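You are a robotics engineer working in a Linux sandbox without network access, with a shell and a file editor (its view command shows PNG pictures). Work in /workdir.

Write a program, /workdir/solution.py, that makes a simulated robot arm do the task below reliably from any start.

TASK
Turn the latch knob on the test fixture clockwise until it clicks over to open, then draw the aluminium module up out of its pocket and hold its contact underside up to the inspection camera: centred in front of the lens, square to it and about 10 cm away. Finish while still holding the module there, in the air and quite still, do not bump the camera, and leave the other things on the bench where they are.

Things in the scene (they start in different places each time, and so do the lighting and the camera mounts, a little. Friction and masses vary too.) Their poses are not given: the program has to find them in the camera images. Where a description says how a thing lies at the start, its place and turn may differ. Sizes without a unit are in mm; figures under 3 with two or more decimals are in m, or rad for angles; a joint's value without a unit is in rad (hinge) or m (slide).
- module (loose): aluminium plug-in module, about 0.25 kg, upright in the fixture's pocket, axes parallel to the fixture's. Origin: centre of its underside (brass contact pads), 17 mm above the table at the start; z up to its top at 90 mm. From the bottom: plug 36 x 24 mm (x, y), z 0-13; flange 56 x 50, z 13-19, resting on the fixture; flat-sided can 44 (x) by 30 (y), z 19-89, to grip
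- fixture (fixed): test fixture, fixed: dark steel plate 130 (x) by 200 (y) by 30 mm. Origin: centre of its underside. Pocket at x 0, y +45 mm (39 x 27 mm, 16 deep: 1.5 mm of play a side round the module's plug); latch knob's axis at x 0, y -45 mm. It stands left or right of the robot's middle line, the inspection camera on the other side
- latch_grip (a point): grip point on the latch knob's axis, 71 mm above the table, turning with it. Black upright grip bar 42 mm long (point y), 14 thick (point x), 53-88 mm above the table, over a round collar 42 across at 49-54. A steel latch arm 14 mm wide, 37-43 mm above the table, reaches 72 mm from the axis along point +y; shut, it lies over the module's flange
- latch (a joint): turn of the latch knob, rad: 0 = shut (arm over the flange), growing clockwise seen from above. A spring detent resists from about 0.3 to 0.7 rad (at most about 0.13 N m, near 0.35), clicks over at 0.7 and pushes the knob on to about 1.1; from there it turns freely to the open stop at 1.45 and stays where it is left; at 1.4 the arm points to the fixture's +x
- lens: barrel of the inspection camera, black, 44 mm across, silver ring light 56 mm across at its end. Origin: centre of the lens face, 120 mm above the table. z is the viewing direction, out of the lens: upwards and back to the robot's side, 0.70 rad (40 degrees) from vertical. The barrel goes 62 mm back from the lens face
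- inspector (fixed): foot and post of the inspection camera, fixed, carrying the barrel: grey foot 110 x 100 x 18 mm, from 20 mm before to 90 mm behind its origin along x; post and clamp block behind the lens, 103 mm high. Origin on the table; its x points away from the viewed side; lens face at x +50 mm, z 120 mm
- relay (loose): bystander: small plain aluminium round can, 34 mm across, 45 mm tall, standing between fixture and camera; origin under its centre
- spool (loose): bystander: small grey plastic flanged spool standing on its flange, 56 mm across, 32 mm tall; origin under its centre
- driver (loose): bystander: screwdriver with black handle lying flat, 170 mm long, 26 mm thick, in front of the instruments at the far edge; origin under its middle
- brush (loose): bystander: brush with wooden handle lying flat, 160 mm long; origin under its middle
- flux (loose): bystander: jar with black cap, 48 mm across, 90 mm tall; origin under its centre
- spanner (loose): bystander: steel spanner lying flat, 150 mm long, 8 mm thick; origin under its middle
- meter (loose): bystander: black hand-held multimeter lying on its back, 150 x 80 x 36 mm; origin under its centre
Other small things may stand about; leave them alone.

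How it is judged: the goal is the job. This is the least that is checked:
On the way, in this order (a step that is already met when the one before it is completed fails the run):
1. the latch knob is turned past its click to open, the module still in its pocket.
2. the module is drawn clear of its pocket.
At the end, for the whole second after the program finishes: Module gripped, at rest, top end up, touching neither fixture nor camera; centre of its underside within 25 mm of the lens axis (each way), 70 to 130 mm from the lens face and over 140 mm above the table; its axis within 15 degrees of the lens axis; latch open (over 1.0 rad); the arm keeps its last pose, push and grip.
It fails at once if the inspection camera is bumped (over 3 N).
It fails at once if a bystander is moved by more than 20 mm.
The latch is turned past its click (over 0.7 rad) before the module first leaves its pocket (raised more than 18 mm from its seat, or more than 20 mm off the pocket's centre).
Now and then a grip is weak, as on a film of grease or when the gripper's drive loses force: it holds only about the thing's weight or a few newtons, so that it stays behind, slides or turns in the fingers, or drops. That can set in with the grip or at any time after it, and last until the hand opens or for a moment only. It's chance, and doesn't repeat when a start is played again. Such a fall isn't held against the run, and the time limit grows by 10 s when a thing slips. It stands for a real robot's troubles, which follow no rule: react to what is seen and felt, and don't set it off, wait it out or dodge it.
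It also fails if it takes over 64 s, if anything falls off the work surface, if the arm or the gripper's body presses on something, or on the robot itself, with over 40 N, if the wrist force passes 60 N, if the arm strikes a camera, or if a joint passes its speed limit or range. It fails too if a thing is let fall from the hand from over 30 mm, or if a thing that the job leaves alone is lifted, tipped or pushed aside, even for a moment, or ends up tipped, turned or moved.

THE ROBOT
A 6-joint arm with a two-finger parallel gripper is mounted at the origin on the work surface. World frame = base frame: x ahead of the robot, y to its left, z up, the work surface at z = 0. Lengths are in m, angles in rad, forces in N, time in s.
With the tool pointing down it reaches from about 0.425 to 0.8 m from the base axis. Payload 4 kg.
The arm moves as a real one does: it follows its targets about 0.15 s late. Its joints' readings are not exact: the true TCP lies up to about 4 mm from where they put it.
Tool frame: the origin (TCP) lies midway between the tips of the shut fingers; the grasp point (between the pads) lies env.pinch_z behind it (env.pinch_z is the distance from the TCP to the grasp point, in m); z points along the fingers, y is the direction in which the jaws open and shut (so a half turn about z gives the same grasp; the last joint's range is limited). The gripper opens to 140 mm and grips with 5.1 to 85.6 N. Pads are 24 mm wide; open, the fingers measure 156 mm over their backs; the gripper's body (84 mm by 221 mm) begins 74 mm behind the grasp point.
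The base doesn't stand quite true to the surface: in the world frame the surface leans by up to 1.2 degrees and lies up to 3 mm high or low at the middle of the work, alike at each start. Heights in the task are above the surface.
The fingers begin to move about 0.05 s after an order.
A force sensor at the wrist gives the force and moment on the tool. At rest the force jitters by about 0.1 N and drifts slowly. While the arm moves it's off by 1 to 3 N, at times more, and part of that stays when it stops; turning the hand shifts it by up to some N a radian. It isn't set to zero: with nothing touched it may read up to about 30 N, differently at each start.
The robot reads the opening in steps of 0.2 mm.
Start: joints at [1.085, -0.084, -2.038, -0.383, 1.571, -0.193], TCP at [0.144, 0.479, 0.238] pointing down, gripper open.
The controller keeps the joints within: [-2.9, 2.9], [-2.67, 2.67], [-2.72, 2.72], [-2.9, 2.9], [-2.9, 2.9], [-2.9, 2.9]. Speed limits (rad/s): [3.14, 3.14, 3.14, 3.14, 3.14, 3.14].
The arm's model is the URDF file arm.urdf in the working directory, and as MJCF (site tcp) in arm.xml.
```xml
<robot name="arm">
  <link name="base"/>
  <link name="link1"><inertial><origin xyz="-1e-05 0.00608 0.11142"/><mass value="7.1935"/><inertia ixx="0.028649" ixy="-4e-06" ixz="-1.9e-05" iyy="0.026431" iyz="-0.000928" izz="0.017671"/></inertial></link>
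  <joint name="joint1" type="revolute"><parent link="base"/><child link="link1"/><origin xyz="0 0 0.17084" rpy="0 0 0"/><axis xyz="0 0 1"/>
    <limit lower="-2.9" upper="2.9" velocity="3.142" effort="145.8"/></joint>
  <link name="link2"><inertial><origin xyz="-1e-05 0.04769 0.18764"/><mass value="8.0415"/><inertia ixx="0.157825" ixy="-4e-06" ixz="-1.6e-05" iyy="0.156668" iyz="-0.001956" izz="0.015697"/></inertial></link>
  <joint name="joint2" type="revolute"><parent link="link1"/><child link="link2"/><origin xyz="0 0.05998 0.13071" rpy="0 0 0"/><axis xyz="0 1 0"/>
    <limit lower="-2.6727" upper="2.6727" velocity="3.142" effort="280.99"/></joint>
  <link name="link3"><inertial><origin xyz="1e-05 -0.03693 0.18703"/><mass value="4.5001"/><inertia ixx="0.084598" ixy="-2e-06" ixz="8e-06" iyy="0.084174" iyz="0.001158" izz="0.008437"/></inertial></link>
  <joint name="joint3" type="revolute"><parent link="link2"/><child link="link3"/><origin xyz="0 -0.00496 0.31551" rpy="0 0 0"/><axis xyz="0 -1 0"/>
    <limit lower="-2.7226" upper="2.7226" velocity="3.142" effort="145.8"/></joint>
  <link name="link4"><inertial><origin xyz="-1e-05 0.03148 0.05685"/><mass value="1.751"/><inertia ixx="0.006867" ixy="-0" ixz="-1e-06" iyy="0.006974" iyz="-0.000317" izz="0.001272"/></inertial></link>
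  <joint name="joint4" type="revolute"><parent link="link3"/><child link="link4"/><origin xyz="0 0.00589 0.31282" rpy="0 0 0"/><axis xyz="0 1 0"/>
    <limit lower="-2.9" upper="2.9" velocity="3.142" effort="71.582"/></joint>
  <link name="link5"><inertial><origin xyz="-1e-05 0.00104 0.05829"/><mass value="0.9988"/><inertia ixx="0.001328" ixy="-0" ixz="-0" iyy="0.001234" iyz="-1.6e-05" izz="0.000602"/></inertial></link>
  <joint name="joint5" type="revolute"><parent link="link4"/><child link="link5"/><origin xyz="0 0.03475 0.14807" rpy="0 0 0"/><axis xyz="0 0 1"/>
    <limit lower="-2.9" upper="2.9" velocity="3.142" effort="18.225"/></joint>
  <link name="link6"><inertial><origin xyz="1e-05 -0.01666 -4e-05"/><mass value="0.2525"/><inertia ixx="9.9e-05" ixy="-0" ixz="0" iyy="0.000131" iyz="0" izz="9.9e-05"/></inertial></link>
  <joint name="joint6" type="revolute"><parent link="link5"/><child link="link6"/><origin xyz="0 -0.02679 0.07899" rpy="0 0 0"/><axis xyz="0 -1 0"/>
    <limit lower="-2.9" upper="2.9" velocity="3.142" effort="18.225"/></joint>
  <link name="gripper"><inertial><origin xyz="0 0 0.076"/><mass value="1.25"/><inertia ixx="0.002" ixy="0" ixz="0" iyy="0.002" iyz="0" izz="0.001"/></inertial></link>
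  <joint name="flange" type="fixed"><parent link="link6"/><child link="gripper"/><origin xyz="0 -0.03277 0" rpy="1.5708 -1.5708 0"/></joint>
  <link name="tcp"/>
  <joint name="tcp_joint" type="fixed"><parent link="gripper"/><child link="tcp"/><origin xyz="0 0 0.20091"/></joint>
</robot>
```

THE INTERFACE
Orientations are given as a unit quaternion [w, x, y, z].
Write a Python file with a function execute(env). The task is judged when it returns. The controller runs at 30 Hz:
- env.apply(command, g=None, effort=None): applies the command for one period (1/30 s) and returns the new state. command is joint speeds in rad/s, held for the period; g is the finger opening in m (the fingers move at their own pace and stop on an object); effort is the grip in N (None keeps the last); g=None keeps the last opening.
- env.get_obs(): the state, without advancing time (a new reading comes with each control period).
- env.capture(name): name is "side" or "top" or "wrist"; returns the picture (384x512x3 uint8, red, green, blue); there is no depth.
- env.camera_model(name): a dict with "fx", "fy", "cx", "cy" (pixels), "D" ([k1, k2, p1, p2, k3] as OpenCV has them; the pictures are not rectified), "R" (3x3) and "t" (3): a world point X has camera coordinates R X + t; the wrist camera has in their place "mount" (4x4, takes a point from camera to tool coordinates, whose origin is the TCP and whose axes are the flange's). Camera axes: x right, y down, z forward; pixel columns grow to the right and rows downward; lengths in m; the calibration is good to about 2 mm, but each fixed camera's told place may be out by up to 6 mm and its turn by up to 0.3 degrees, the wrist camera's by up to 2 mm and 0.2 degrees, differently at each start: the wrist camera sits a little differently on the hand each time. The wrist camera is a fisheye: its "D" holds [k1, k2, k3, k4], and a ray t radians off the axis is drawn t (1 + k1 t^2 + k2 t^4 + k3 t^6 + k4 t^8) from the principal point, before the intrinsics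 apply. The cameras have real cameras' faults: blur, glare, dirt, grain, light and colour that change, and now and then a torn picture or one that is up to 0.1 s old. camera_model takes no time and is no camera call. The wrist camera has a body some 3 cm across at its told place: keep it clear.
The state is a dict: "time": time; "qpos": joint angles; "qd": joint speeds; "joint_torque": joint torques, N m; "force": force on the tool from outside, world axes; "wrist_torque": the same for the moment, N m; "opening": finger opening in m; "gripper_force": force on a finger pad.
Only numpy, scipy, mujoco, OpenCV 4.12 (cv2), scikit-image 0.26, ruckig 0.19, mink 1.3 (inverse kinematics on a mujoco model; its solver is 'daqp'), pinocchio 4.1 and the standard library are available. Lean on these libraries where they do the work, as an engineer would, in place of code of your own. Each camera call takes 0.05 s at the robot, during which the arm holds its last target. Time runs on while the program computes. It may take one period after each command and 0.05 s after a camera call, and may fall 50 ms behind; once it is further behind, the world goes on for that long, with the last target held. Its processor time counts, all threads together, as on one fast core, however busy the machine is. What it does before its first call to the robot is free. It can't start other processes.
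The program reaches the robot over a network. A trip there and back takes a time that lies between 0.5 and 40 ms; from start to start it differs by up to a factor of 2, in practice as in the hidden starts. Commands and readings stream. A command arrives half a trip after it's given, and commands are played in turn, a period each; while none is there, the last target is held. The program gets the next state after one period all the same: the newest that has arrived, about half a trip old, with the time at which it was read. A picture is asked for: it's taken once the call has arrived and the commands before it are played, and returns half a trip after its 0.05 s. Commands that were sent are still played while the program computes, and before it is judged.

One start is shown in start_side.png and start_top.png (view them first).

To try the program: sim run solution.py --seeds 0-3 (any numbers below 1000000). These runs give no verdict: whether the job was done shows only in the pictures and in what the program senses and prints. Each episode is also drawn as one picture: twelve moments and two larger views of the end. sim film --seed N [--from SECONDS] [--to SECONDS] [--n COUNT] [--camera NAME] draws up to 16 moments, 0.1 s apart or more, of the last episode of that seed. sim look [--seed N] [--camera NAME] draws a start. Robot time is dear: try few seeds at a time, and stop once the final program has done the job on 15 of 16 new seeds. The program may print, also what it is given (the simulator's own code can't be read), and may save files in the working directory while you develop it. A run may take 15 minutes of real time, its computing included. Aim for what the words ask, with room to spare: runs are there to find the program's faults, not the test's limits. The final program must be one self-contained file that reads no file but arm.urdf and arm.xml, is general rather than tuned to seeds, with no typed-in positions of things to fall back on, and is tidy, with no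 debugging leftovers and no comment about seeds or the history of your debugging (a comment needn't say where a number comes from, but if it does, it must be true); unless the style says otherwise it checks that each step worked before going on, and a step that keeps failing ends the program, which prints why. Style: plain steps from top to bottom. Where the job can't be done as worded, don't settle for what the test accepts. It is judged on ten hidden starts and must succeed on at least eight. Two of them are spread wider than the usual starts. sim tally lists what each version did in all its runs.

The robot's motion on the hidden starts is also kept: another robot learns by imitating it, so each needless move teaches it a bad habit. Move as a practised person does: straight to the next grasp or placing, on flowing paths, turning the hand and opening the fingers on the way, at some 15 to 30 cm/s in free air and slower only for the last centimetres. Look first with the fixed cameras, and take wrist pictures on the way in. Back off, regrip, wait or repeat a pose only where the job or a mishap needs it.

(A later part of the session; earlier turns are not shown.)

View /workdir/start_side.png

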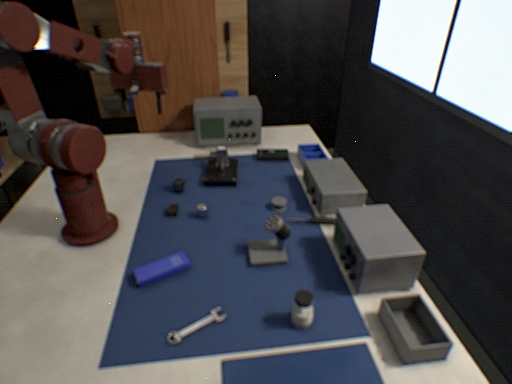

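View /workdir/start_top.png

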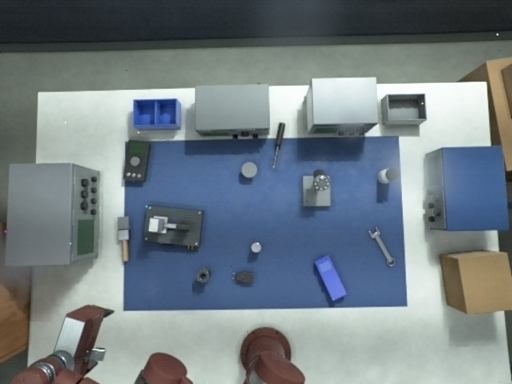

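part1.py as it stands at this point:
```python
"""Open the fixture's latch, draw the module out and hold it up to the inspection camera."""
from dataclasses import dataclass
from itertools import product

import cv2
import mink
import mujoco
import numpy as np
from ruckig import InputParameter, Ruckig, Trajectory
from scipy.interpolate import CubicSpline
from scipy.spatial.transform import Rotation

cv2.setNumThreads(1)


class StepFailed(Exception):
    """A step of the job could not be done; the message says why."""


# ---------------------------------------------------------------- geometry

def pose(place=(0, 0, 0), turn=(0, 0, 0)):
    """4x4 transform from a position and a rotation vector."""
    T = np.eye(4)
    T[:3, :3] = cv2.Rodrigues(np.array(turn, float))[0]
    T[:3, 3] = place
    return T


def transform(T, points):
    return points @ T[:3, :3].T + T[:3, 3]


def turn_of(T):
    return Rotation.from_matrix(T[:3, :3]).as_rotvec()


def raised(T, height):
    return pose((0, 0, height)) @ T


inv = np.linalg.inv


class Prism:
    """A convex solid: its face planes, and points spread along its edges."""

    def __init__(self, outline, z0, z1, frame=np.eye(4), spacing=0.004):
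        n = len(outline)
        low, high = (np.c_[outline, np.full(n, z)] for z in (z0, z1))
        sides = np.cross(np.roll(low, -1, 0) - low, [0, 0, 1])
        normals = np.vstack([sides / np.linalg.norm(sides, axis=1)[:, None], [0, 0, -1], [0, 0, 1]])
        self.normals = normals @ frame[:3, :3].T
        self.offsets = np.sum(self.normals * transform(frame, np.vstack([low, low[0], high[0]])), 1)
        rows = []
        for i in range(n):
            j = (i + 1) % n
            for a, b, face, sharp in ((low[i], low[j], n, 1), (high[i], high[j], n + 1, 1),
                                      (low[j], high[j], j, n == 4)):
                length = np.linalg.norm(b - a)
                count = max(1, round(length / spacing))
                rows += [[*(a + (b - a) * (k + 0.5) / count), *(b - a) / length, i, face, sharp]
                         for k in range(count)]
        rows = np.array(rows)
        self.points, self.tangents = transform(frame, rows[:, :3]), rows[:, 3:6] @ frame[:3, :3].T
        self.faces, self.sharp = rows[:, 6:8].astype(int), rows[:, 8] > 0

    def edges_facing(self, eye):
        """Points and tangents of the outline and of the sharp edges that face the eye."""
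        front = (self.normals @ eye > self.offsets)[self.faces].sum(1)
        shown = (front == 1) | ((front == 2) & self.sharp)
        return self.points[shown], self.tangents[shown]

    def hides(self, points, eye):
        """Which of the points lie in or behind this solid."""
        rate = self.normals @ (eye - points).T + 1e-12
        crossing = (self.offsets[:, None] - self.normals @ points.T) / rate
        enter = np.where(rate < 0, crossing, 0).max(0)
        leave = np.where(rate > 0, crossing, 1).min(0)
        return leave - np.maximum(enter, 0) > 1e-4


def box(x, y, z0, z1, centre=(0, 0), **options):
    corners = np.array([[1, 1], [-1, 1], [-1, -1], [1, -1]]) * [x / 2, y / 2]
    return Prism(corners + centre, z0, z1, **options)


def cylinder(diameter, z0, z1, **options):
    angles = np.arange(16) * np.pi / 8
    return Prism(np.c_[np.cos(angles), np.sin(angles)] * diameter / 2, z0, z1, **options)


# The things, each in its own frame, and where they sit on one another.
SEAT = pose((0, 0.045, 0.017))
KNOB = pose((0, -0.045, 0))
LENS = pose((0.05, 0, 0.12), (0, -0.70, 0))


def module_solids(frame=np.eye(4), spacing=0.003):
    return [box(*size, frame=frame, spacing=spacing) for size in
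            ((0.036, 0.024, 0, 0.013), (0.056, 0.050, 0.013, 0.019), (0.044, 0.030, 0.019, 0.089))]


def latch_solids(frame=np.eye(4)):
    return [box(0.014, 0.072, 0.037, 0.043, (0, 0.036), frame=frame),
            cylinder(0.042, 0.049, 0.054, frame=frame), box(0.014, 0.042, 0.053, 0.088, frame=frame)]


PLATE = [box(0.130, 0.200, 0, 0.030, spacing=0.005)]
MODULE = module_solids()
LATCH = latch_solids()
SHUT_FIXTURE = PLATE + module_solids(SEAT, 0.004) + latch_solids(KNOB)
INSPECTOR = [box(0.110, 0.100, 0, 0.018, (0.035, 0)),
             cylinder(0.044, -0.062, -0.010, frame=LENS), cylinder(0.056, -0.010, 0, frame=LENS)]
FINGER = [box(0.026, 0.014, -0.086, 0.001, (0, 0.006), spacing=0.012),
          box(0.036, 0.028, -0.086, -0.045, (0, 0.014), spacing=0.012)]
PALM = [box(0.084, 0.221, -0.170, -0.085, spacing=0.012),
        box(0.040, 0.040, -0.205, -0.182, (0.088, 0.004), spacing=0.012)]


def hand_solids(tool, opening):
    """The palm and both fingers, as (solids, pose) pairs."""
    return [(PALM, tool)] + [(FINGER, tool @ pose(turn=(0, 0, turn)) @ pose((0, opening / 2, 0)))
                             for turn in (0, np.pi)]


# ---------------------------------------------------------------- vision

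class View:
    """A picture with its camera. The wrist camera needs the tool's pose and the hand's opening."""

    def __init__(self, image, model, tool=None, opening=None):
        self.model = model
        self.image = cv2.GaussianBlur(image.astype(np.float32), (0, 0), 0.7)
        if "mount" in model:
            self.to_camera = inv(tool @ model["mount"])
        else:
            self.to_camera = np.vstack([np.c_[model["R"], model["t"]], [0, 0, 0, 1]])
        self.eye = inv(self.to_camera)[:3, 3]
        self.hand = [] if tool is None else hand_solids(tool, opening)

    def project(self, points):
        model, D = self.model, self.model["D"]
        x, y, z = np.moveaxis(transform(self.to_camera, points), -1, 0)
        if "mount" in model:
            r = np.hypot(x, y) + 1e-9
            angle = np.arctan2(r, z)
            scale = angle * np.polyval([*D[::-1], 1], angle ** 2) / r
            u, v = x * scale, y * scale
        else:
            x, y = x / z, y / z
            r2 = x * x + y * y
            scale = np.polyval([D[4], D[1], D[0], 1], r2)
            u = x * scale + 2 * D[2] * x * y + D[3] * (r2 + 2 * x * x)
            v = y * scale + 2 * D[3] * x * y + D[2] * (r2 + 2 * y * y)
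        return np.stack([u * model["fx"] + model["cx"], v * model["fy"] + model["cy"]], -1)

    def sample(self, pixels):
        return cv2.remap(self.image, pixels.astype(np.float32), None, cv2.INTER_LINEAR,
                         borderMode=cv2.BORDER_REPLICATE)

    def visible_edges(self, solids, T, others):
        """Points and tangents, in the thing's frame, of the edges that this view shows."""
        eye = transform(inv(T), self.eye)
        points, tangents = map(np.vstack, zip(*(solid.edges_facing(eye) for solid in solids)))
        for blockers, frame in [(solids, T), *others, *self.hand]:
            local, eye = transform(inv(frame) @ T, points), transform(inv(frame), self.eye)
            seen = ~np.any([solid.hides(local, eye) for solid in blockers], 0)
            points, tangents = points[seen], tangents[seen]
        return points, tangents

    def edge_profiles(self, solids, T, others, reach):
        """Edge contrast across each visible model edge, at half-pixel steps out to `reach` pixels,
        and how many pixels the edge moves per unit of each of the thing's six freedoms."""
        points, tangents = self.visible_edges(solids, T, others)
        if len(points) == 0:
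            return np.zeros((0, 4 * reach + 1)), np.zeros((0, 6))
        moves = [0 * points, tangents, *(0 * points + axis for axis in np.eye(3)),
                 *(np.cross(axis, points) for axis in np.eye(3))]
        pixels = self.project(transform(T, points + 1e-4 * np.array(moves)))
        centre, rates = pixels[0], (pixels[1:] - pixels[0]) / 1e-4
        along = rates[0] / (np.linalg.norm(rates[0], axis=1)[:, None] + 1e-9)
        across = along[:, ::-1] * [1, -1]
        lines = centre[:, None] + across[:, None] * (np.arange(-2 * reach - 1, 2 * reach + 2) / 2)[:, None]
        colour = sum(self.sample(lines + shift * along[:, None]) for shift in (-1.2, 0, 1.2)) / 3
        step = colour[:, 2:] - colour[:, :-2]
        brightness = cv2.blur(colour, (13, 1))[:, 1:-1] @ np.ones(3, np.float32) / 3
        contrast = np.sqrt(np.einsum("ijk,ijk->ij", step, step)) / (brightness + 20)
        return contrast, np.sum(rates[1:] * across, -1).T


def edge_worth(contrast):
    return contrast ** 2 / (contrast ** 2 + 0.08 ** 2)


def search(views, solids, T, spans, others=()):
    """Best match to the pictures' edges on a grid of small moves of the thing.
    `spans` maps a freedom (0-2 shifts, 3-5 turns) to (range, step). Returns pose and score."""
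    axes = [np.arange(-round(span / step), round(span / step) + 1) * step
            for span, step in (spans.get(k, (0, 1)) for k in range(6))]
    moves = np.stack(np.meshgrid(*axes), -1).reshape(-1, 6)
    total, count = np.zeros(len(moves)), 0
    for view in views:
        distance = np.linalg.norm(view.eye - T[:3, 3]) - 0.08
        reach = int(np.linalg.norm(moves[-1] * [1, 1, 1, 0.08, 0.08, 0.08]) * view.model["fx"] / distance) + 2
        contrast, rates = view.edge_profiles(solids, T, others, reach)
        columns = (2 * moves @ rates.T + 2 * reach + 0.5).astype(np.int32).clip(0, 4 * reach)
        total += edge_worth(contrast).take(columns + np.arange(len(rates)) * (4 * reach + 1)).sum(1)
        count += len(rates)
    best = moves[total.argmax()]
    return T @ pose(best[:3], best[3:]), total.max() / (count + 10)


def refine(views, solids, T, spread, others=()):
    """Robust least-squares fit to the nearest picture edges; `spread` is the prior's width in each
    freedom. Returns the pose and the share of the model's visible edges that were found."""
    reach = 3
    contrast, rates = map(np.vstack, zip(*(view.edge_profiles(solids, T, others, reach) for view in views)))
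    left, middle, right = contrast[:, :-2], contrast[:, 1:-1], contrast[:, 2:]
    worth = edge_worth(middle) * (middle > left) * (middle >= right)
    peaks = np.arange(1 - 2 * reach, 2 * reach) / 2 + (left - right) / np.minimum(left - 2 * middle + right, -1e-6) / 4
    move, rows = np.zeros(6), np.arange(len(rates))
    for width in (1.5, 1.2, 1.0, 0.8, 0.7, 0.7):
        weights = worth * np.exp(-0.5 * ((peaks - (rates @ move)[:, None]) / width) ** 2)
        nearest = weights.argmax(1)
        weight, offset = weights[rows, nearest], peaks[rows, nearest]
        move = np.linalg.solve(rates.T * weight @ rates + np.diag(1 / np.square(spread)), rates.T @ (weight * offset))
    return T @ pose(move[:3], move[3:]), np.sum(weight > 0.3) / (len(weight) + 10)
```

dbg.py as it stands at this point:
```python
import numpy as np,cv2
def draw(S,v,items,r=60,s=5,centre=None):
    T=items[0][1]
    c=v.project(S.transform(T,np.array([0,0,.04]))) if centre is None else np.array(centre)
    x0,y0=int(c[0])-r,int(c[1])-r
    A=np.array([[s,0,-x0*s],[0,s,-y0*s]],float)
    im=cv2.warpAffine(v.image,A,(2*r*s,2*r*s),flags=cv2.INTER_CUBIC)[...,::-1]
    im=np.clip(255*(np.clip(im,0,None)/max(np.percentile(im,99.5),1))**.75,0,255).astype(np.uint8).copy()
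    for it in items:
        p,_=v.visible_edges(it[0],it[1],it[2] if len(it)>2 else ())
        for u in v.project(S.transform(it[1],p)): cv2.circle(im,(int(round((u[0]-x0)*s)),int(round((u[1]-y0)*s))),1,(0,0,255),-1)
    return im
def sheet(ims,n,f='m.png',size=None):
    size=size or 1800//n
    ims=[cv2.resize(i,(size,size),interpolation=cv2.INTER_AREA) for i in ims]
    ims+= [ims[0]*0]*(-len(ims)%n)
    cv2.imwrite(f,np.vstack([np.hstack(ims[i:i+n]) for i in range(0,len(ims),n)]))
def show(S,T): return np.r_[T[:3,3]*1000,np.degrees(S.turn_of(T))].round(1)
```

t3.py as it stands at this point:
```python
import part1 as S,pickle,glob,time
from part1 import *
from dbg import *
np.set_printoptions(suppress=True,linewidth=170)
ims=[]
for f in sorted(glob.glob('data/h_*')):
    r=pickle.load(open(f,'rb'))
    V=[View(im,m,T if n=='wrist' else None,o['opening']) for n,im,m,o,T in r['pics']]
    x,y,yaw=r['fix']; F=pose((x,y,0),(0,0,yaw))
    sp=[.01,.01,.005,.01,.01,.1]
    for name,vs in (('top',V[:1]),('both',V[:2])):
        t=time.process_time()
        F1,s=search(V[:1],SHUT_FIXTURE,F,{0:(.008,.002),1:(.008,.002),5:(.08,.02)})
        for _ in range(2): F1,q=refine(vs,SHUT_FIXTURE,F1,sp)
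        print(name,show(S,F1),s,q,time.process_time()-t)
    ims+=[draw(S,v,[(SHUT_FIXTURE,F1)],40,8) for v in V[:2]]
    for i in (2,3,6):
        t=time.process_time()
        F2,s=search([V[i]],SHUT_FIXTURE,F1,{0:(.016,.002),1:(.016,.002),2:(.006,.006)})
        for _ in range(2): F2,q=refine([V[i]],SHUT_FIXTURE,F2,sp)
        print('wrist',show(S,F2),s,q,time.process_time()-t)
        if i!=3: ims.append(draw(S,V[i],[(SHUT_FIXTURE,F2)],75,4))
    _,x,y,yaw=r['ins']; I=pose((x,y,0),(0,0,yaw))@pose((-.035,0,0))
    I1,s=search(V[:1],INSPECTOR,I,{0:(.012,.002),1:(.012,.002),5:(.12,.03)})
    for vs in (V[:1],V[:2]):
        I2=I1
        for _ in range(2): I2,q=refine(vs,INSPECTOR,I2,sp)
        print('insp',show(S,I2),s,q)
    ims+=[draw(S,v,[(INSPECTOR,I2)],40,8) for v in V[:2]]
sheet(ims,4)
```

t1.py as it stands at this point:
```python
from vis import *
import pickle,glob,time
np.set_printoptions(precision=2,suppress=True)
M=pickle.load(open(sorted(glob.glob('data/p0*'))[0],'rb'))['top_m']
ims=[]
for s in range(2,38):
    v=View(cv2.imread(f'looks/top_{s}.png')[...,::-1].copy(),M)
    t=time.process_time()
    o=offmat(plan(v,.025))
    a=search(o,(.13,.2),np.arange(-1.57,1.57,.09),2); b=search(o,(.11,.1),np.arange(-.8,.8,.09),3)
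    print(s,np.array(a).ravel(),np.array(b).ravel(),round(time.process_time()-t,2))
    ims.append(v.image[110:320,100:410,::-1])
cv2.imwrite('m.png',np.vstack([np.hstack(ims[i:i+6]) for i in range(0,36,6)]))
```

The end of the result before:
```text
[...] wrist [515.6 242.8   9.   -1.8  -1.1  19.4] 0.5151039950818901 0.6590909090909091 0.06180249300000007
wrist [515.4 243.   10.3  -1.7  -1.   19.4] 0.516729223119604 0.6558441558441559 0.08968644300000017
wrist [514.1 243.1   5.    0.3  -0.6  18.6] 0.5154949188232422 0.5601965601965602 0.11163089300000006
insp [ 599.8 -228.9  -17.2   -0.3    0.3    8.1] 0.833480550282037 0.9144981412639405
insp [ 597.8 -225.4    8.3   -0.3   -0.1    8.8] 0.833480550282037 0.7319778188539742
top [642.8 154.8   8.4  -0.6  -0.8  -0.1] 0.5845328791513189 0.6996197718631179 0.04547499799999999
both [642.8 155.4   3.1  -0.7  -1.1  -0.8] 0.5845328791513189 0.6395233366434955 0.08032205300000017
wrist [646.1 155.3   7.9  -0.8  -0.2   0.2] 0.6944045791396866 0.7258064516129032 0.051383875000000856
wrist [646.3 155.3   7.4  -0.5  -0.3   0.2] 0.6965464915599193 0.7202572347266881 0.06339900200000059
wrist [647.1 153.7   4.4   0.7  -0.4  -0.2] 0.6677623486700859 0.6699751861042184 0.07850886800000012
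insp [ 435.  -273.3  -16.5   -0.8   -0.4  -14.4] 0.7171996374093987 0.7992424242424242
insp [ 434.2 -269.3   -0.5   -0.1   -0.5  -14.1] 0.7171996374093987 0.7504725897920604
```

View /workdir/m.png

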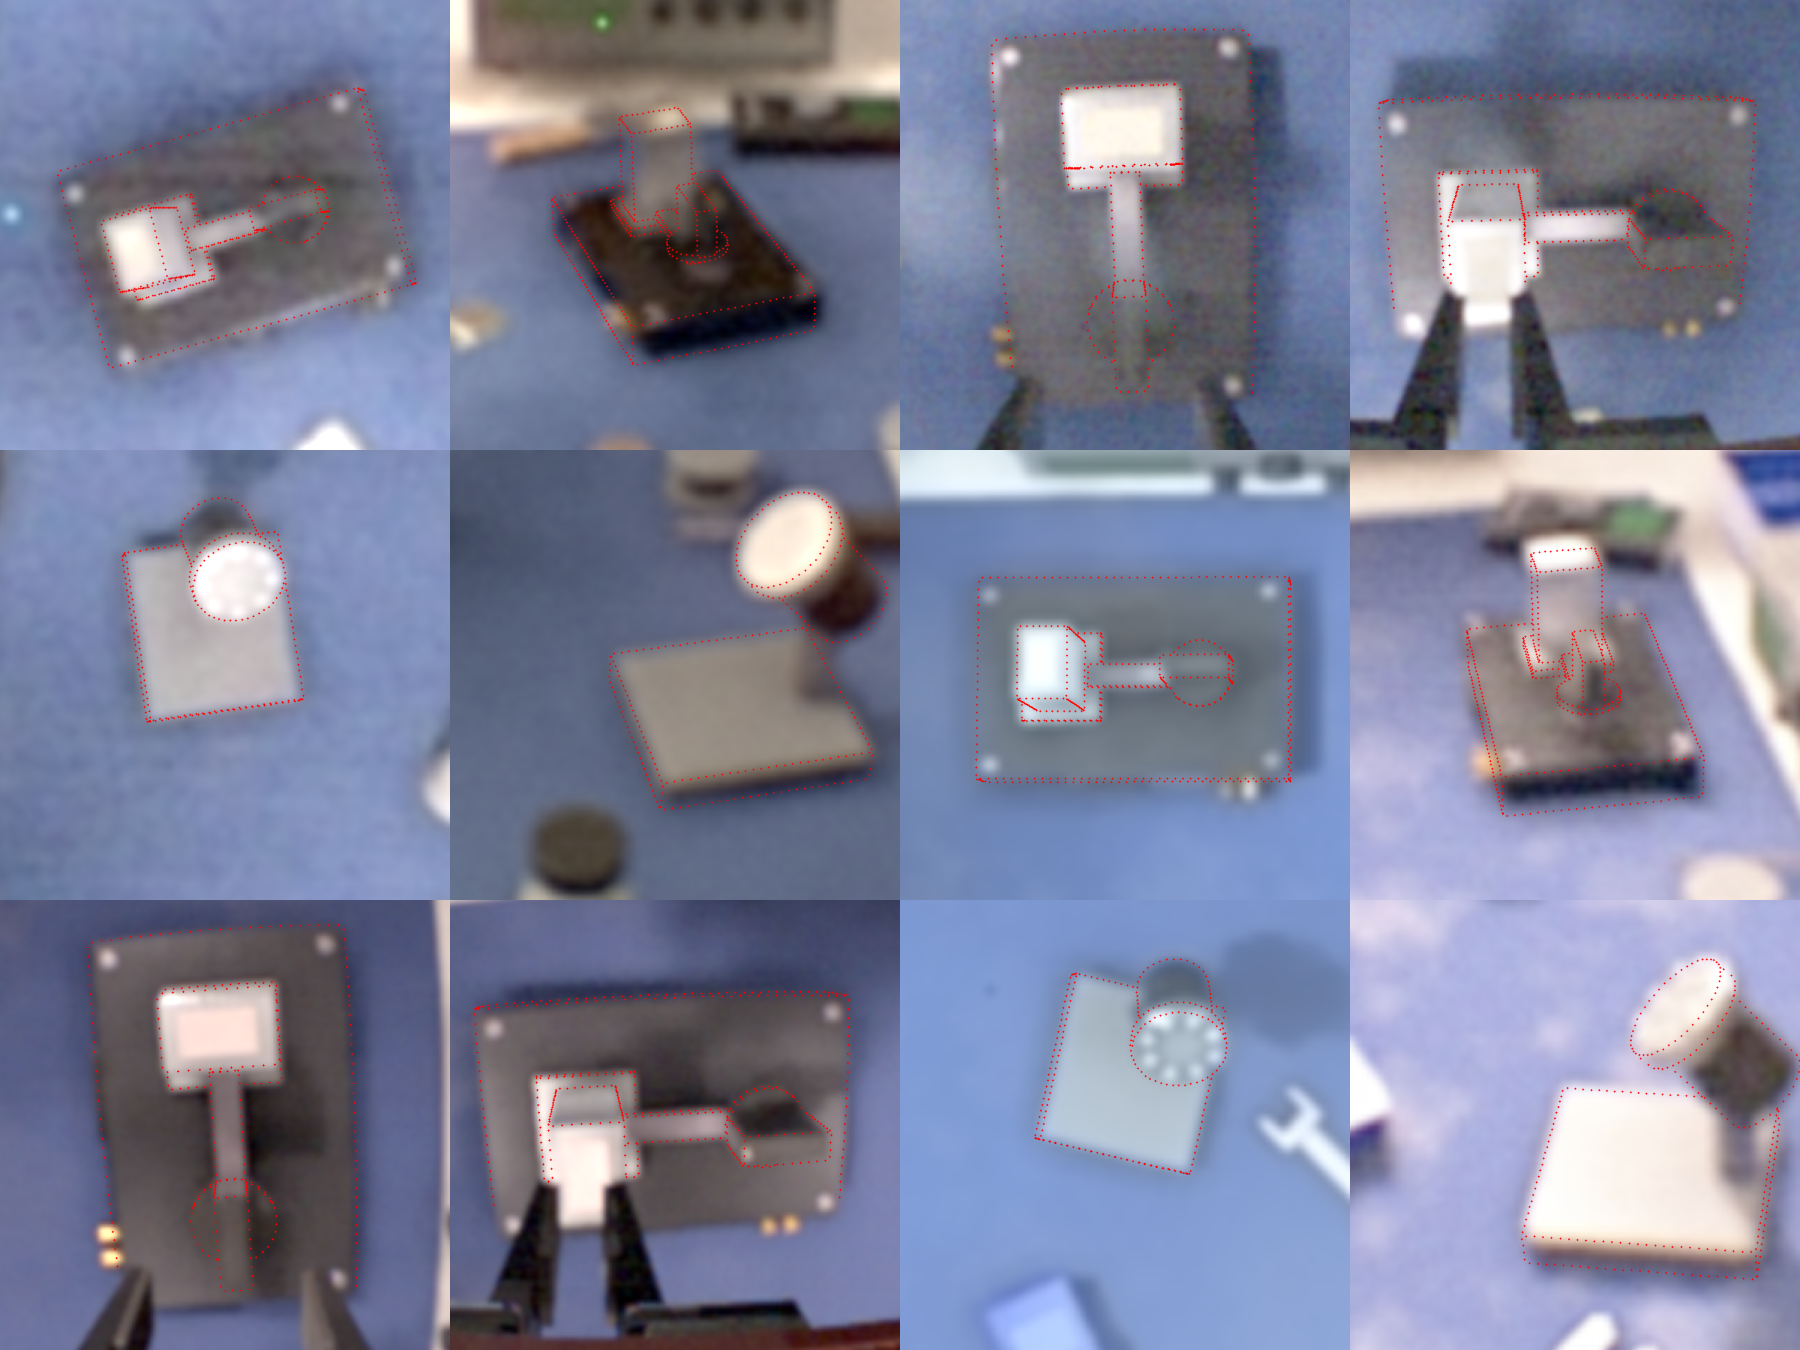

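```bash
cd /workdir; python - <<'E'
s=open('part1.py').read()
s=s.replace("self.image = cv2.GaussianBlur(image.astype(np.float32), (0, 0), 0.7)","self.image = cv2.GaussianBlur(cv2.LUT(image, LINEAR_LIGHT), (0, 0), 0.7)")
s=s.replace("class View:","LINEAR_LIGHT = ((np.arange(256) / 255) ** 2.2).astype(np.float32)\n\n\nclass View:")
s=s.replace("(brightness + 20)","(brightness + 0.01)").replace("0.08 ** 2","0.16 ** 2")
s=s.replace("np.diag(1 / np.square(spread))","np.diag(4 / np.square(spread))")
open('part1.py','w').write(s)
s=open('dbg.py').read().replace("max(np.percentile(im,99.5),1))**.75","max(np.percentile(im,99.5),1e-3))**.4");open('dbg.py','w').write(s)
s=open('t3.py').read()
s=s.replace("        if i!=3: ims","""        out=[]
        for sx,sy in product((-1,1),(-1,1)):
            g=np.arange(-8,8.1,.5)*1e-3; X,Y=np.meshgrid(g+sx*.055,g+sy*.09)
            b=V[i].sample(V[i].project(transform(F2,np.stack([X,Y,0*X+.031],-1)))).sum(-1); b=np.clip(b-(b.max()+np.median(b))/2,0,None)
            out+=[(X*b).sum()/b.sum()*1e3,(Y*b).sum()/b.sum()*1e3,np.sqrt((b>0).sum()/np.pi)]
        print('     ',np.round(out,1))
        if i!=3: ims""").replace("sp=[.01,.01,.005","sp=[.01,.01,.003")
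open('t3.py','w').write(s)
E
python t3.py
```

```text
top [507.3 245.2  -0.5   0.1  -0.2  16.4] 0.6755398628406954 0.7406015037593985 0.10411896899999995
both [508.5 244.    4.8   0.4  -0.6  15.6] 0.6755398628406954 0.6135458167330677 0.23770543999999982
wrist [515.1 243.6   7.8  -0.4  -0.7  19.4] 0.5276061422955185 0.6633333333333333 0.05926388200000021
      [-47.9 -92.5   7.  -55.4  89.6   6.4  54.4 -89.    6.8  53.9  89.6   6.9]
wrist [514.8 243.8   6.2  -0.1  -0.6  19.4] 0.5171356691808179 0.654485049833887 0.053391318000000076
      [-47.9 -90.9   8.  -55.6  89.7   6.7  55.  -89.7   7.2  54.2  89.8   6.9]
wrist [514.2 243.1   5.5   0.6  -0.5  18.5] 0.5370362259959447 0.5984848484848485 0.09625371999999999
      [-53.5 -90.6   7.5 -56.6  89.3   9.5  56.9 -89.2   7.4  53.7  91.    6.9]
insp [ 598.7 -226.7   -2.2   -0.2   -0.     8.5] 0.8539246516441231 0.8544776119402985
insp [ 598.2 -225.5    6.8   -0.1    0.1    8.9] 0.8539246516441231 0.7693726937269373
top [643.4 157.1  -0.2  -0.1  -0.4  -0.4] 0.6393924611602899 0.6749049429657795 0.04630325999999929
both [642.1 156.2   5.1  -0.1  -0.6  -0.4] 0.6393924611602899 0.6683217477656405 0.09507507499999956
wrist [646.3 155.6   6.6  -0.2  -0.4   0.3] 0.6974592380181044 0.6794871794871795 0.07864492400000067
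      [-47.7 -91.8   5.  -54.5  90.1   6.7  54.3 -87.5   6.6  54.5  89.7   6.9]
wrist [646.4 155.5   6.5  -0.3  -0.5   0.3] 0.6989592592159432 0.6794871794871795 0.09450363699999986
      [-47.6 -91.    5.6 -54.6  90.2   6.8  54.2 -87.6   6.7  54.5  89.5   6.9]
wrist [647.  153.6   3.9   0.4  -0.6  -0.1] 0.6857840446046162 0.7096774193548387 0.10763832100000048
      [-54.2 -90.6   7.4 -54.9  90.7   6.7  55.5 -89.6   7.1  54.6  90.3   6.9]
insp [ 435.4 -269.9   -2.3   -0.5   -0.2  -14. ] 0.7412386702040755 0.7984790874524715
insp [ 434.1 -269.4   -0.7   -0.2   -0.3  -13.8] 0.7412386702040755 0.7599243856332704
```

```bash
cd /workdir; python - <<'E'
s=open('part1.py').read()
s=s.replace("PLATE = [box(0.130, 0.200, 0, 0.030, spacing=0.005)]","""SCREWS = [cylinder(0.007, 0.030, 0.031, frame=pose((x, y, 0))) for x in (-0.055, 0.055) for y in (-0.09, 0.09)]
PLATE = [box(0.130, 0.200, 0, 0.030, spacing=0.005), *SCREWS]""")
open('part1.py','w').write(s)
E
cat > part2.py <<'E'


def fit(views, solids, T, spans, spread, others=()):
    """Search in the first view, then refine in all of them."""
    T, _ = search(views[:1], solids, T, spans, others)
    T, _ = refine(views, solids, T, spread, others)
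    return refine(views, solids, T, spread, others)


ON_BENCH = (0.01, 0.01, 0.003, 0.01, 0.01, 0.1)
CELL = 0.0075
GRID = np.stack(np.meshgrid(np.arange(0.2, 0.98, CELL), np.arange(-0.6, 0.6, CELL), indexing="ij"), -1)


def plan_view(view, height):
    """The picture redrawn on the bench's grid at a given height, as log colour."""
    return np.log(view.sample(view.project(np.dstack([GRID, np.full(GRID.shape[:2], height)]))) + 0.005)


def off_mat(plan):
    """0 where the bench's blue mat shows, 1 where something grey covers it."""
    blue = plan[..., 2] - plan[..., 0]
    grey, mat = np.percentile(blue, (15, 80))
    return np.clip((mat - blue) / (mat - grey), 0, 1)


def footprint(points, size, T):
    """How far each grid point is covered (0 to 1) by a rectangle centred on the pose T."""
    local = (points - T[:2, 3]) @ T[:2, :2]
    cover = np.clip((np.divide(size, 2) - abs(local)) / CELL + 0.5, 0, 1)
    return cover[..., 0] * cover[..., 1]


def find_rectangle(cover, size, yaws):
    """Pose of the covered rectangle of this size that has the most bare mat round it."""
    half = int(np.hypot(*size) / 2 / CELL) + 3
    patch = GRID[:2 * half + 1, :2 * half + 1] - GRID[half, half]
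    scores = []
    for yaw in yaws:
        core, body, outer = (footprint(patch, np.add(size, grow), pose(turn=(0, 0, yaw))) for grow in (-0.03, 0, 0.03))
        inside, band, rim = (part / part.sum() for part in (body, body - core, outer - body))
        scores.append(cv2.filter2D(cover, -1, (inside + band) / 2 - rim, borderType=cv2.BORDER_REPLICATE))
    k, i, j = np.unravel_index(np.argmax(scores), np.shape(scores))
    return pose((*GRID[i, j], 0), (0, 0, yaws[k]))


class Bench:
    """Where the fixture and the inspector stand, and how high everything on the bench reaches."""

    def __init__(self, top, side):
        self.plan = plan_view(top, 0.025)
        cover = off_mat(self.plan)
        spans = {0: (0.010, 0.002), 1: (0.010, 0.002), 5: (0.09, 0.03)}

        plate = find_rectangle(cover, (0.13, 0.20), np.arange(-np.pi / 2, np.pi / 2, 0.13))
        either_way = (plate, plate @ pose(turn=(0, 0, np.pi)))
        plate = max(either_way, key=lambda T: self.plan[footprint(GRID, (0.05, 0.05), T @ SEAT) > 0.5].mean())
        self.fixture, fixture_found = fit([top, side], SHUT_FIXTURE, plate, spans, ON_BENCH)

        other_side = GRID[..., 1] * plate[1, 3] < 0
        foot = find_rectangle(np.where(other_side, cover, 0.5), (0.11, 0.10), np.arange(-0.78, 0.8, 0.13))
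        spans = {0: (0.014, 0.002), 1: (0.014, 0.002), 5: (0.15, 0.03)}
        self.inspector, inspector_found = fit([top, side], INSPECTOR, foot @ pose((-0.035, 0, 0)), spans, ON_BENCH)
        self.found = min(fixture_found, inspector_found)

        # Things of unknown height count as tall as the tallest bystander.
        self.heights = 0.09 * (cover > 0.6).astype(np.float32)
        for size, T, height in (((0.145, 0.215), self.fixture, 0.03),
                                ((0.042, 0.020), self.fixture @ KNOB, 0.088),
                                ((0.125, 0.115), self.inspector @ pose((0.035, 0, 0)), 0.018),
                                ((0.090, 0.060), self.inspector @ pose((0.068, 0, 0)), 0.14)):
            self.heights[footprint(GRID, size, T) > 0.3] = height
        self.heights = cv2.dilate(self.heights, np.ones((3, 3)))

    def correct(self, fixture):
        """Take over a close look at the fixture; the fixed cameras' error is the same for the inspector."""
        self.inspector = pose(fixture[:3, 3] - self.fixture[:3, 3]) @ self.inspector
        self.fixture = fixture

    def clearance(self, solids_and_poses):
        """Least height of the given solids over whatever stands below them."""
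        points = np.vstack([transform(T, solid.points) for solids, T in solids_and_poses for solid in solids])
        i, j = np.round((points[:, :2] - GRID[0, 0]) / CELL).astype(int).clip(0, np.array(GRID.shape[:2]) - 1).T
        return np.min(points[:, 2] - self.heights[i, j])
E
cat > t4.py <<'E'
import pickle,glob,time,types,sys
S=types.ModuleType('S');sys.modules['S']=S;exec(open('part1.py').read()+open('part2.py').read(),S.__dict__)
from dbg import *
np.set_printoptions(suppress=True,linewidth=170)
M=pickle.load(open(sorted(glob.glob('data/p0*'))[0],'rb'))['top_m']
ims=[];hs=[];B=[]
for s in range(2,38):
    v=S.View(cv2.imread(f'looks/top_{s}.png')[...,::-1].copy(),M)
    t=time.process_time(); b=S.Bench(v,v); B.append(b.__dict__)
    print(s,show(S,b.fixture),show(S,b.inspector),round(b.found,2),round(time.process_time()-t,2))
    ims+=[draw(S,v,[(S.SHUT_FIXTURE,b.fixture)],38,4),draw(S,v,[(S.INSPECTOR,b.inspector)],38,4)]
    hs.append((b.heights[::-1,::-1]*1800).astype(np.uint8))
sheet(ims,10); cv2.imwrite('m2.png',np.vstack([np.hstack(hs[i:i+6]) for i in range(0,36,6)]))
pickle.dump(B,open('benches.pkl','wb'))
E
python t4.py
```

View /workdir/m.png

View /workdir/m2.png

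```text
2 [ 484.2 -103.9   -1.6    1.    -0.4   -1. ] [577.9 121.8  -2.7   0.   -0.8   4.7] 0.8 1.79
3 [ 492.1 -138.8    1.9    0.6   -0.3   -2.7] [554.8 314.9  -4.    0.5  -1.3 -13.2] 0.73 0.68
4 [533.3 104.8  -1.8  -0.3  -0.2  -2. ] [ 584.8 -294.2   -4.    -0.7   -0.     9.4] 0.72 0.88
5 [654.  170.5   3.2   0.2  -0.9  -0.3] [ 442.6 -258.7   -3.8   -0.4   -0.5  -14.6] 0.73 0.87
6 [510.4 264.4   2.2  -0.1  -0.6  17.3] [ 587.6 -211.8   -4.3   -0.2   -0.6    6.2] 0.7 0.86
7 [635.8 129.6   5.6   0.   -0.1 -15.2] [ 530.1 -201.    -3.6   -0.8   -0.3    8.2] 0.77 0.87
8 [ 579.6 -252.2   -2.1    0.8   -0.   -16.1] [576.1 307.6  -1.6   0.2   0.2  -8.3] 0.75 0.86
9 [493.5 -99.3  -2.4   0.4   0.7  -1.2] [430.6 101.6  -2.8   0.3  -0.2   6.4] 0.72 0.86
10 [ 651.1 -232.5   -2.     1.    -0.4    2.9] [640.3 203.   -4.9   0.3  -1.    2.8] 0.76 0.87
11 [422.6 232.9  -2.4  -0.6   0.4 -18. ] [ 622.6 -191.    -2.4   -0.4   -0.2    8.7] 0.63 0.86
12 [ 425.4 -316.1   -2.6    0.9   -0.4    2.8] [507.3 156.7  -3.2   0.    0.  -13.9] 0.75 0.86
13 [629.2  93.9  -0.6   0.3  -0.6 -14.5] [ 554.2 -213.8   -4.    -0.1   -0.9   -4.2] 0.68 0.88
14 [561.9 204.7   2.6   0.1  -1.8   4. ] [ 611.4 -141.8   -3.7    0.6   -0.9    9.3] 0.75 0.85
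15 [ 533.3 -244.9   -4.8    0.1   -0.6   -2.2] [611.3 151.5  -4.    0.7  -0.8  -3.6] 0.82 0.87
16 [459.1 257.5  -1.   -0.6  -0.7 -13.1] [ 525.  -211.    -3.9    0.1   -0.2   11.2] 0.81 0.84
17 [629.4 145.9   3.7  -0.2  -0.8  -5. ] [ 464.4 -294.8   -3.6   -0.5   -0.6    1.4] 0.75 0.87
18 [548.3 123.4  -2.5  -0.   -0.8  16.8] [ 563.  -319.1   -3.3    0.3   -0.2   13.9] 0.72 0.88
19 [ 422.3 -132.5   -2.1    0.6   -0.2   -0.4] [431.6 151.6  -3.2  -0.   -0.3 -14. ] 0.78 0.86
20 [563.4 192.5   2.7   0.6  -0.7  -5.9] [ 498.1 -191.5   -3.8   -0.2   -1.1   -5.6] 0.72 0.88
21 [568.7 270.7   4.2   1.2  -0.7  12.9] [ 573.8 -103.6   -1.8    0.6   -0.1    4.5] 0.86 0.88
22 [ 533.1 -239.2    5.3   -0.5   -0.3    5.6] [584.2 286.   -2.4   0.4   0.3  11. ] 0.75 0.84
23 [526.4 160.3  -1.2   0.1  -1.6  10.7] [ 453.4 -164.    -3.     0.5   -0.5   -0. ] 0.65 0.86
24 [607.5 146.9   1.    0.   -0.9 -22. ] [ 501.3 -345.6   -3.4    0.    -0.5  -17.1] 0.78 0.88
25 [617.  272.3  -2.1  -0.5  -1.3  -4.6] [ 497.9 -157.8   -4.6    0.2   -1.    -1.4] 0.79 0.88
26 [ 425.7 -173.3   -5.4    0.6   -1.4   -3.4] [602.1 207.5  -4.1   0.   -0.6  -8.6] 0.78 0.84
27 [ 506.5 -268.9   -2.4    0.2   -0.7   -9.5] [624.1 282.1  -3.   -0.2  -0.3 -12.6] 0.73 0.88
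28 [449.1 184.9   0.4  -0.6  -0.2 -19.7] [ 380.5 -335.8   -4.1   -0.4   -0.2   13.9] 0.63 0.87
29 [ 611.4 -228.7    4.8   -0.3   -0.9   10.9] [640.9 149.   -0.7  -0.2   0.    5.5] 0.73 0.88
30 [445.7 314.5   6.5  -0.3  -0.4   4.2] [ 540.8 -246.7   -2.5   -0.1   -1.   -12.7] 0.79 0.87
31 [ 491.2 -110.5   -3.8    0.9    0.1    4.6] [597.9 353.3  -2.5   0.5   0.4 -18.7] 0.75 0.88
32 [ 681.6 -191.2    5.     0.5   -0.6   -6.9] [532.4 333.2  -4.3   0.2  -1.2   5.9] 0.66 0.88
33 [ 505.5 -121.4    6.8    0.1   -0.9    9.9] [541.3 133.3  -2.6   0.3  -0.7 -18.2] 0.81 0.9
34 [ 591.8 -230.    -5.4    0.7   -0.2   -2.9] [575.8 109.3  -3.4  -0.2  -0.    3.4] 0.81 0.87
35 [ 428.2 -231.     3.2   -0.6   -0.6   18.9] [487.4 135.1  -0.9  -0.2  -0.1   5.3] 0.79 0.86
36 [516.3 282.3   2.6   1.   -1.   -5.4] [ 532.3 -179.8   -3.8   -0.3   -0.4   10.7] 0.79 0.89
37 [542.  250.2   3.9  -0.4  -0.1   6.6] [ 639.5 -196.8   -0.7    0.6    0.6   15.1] 0.78 0.89
```

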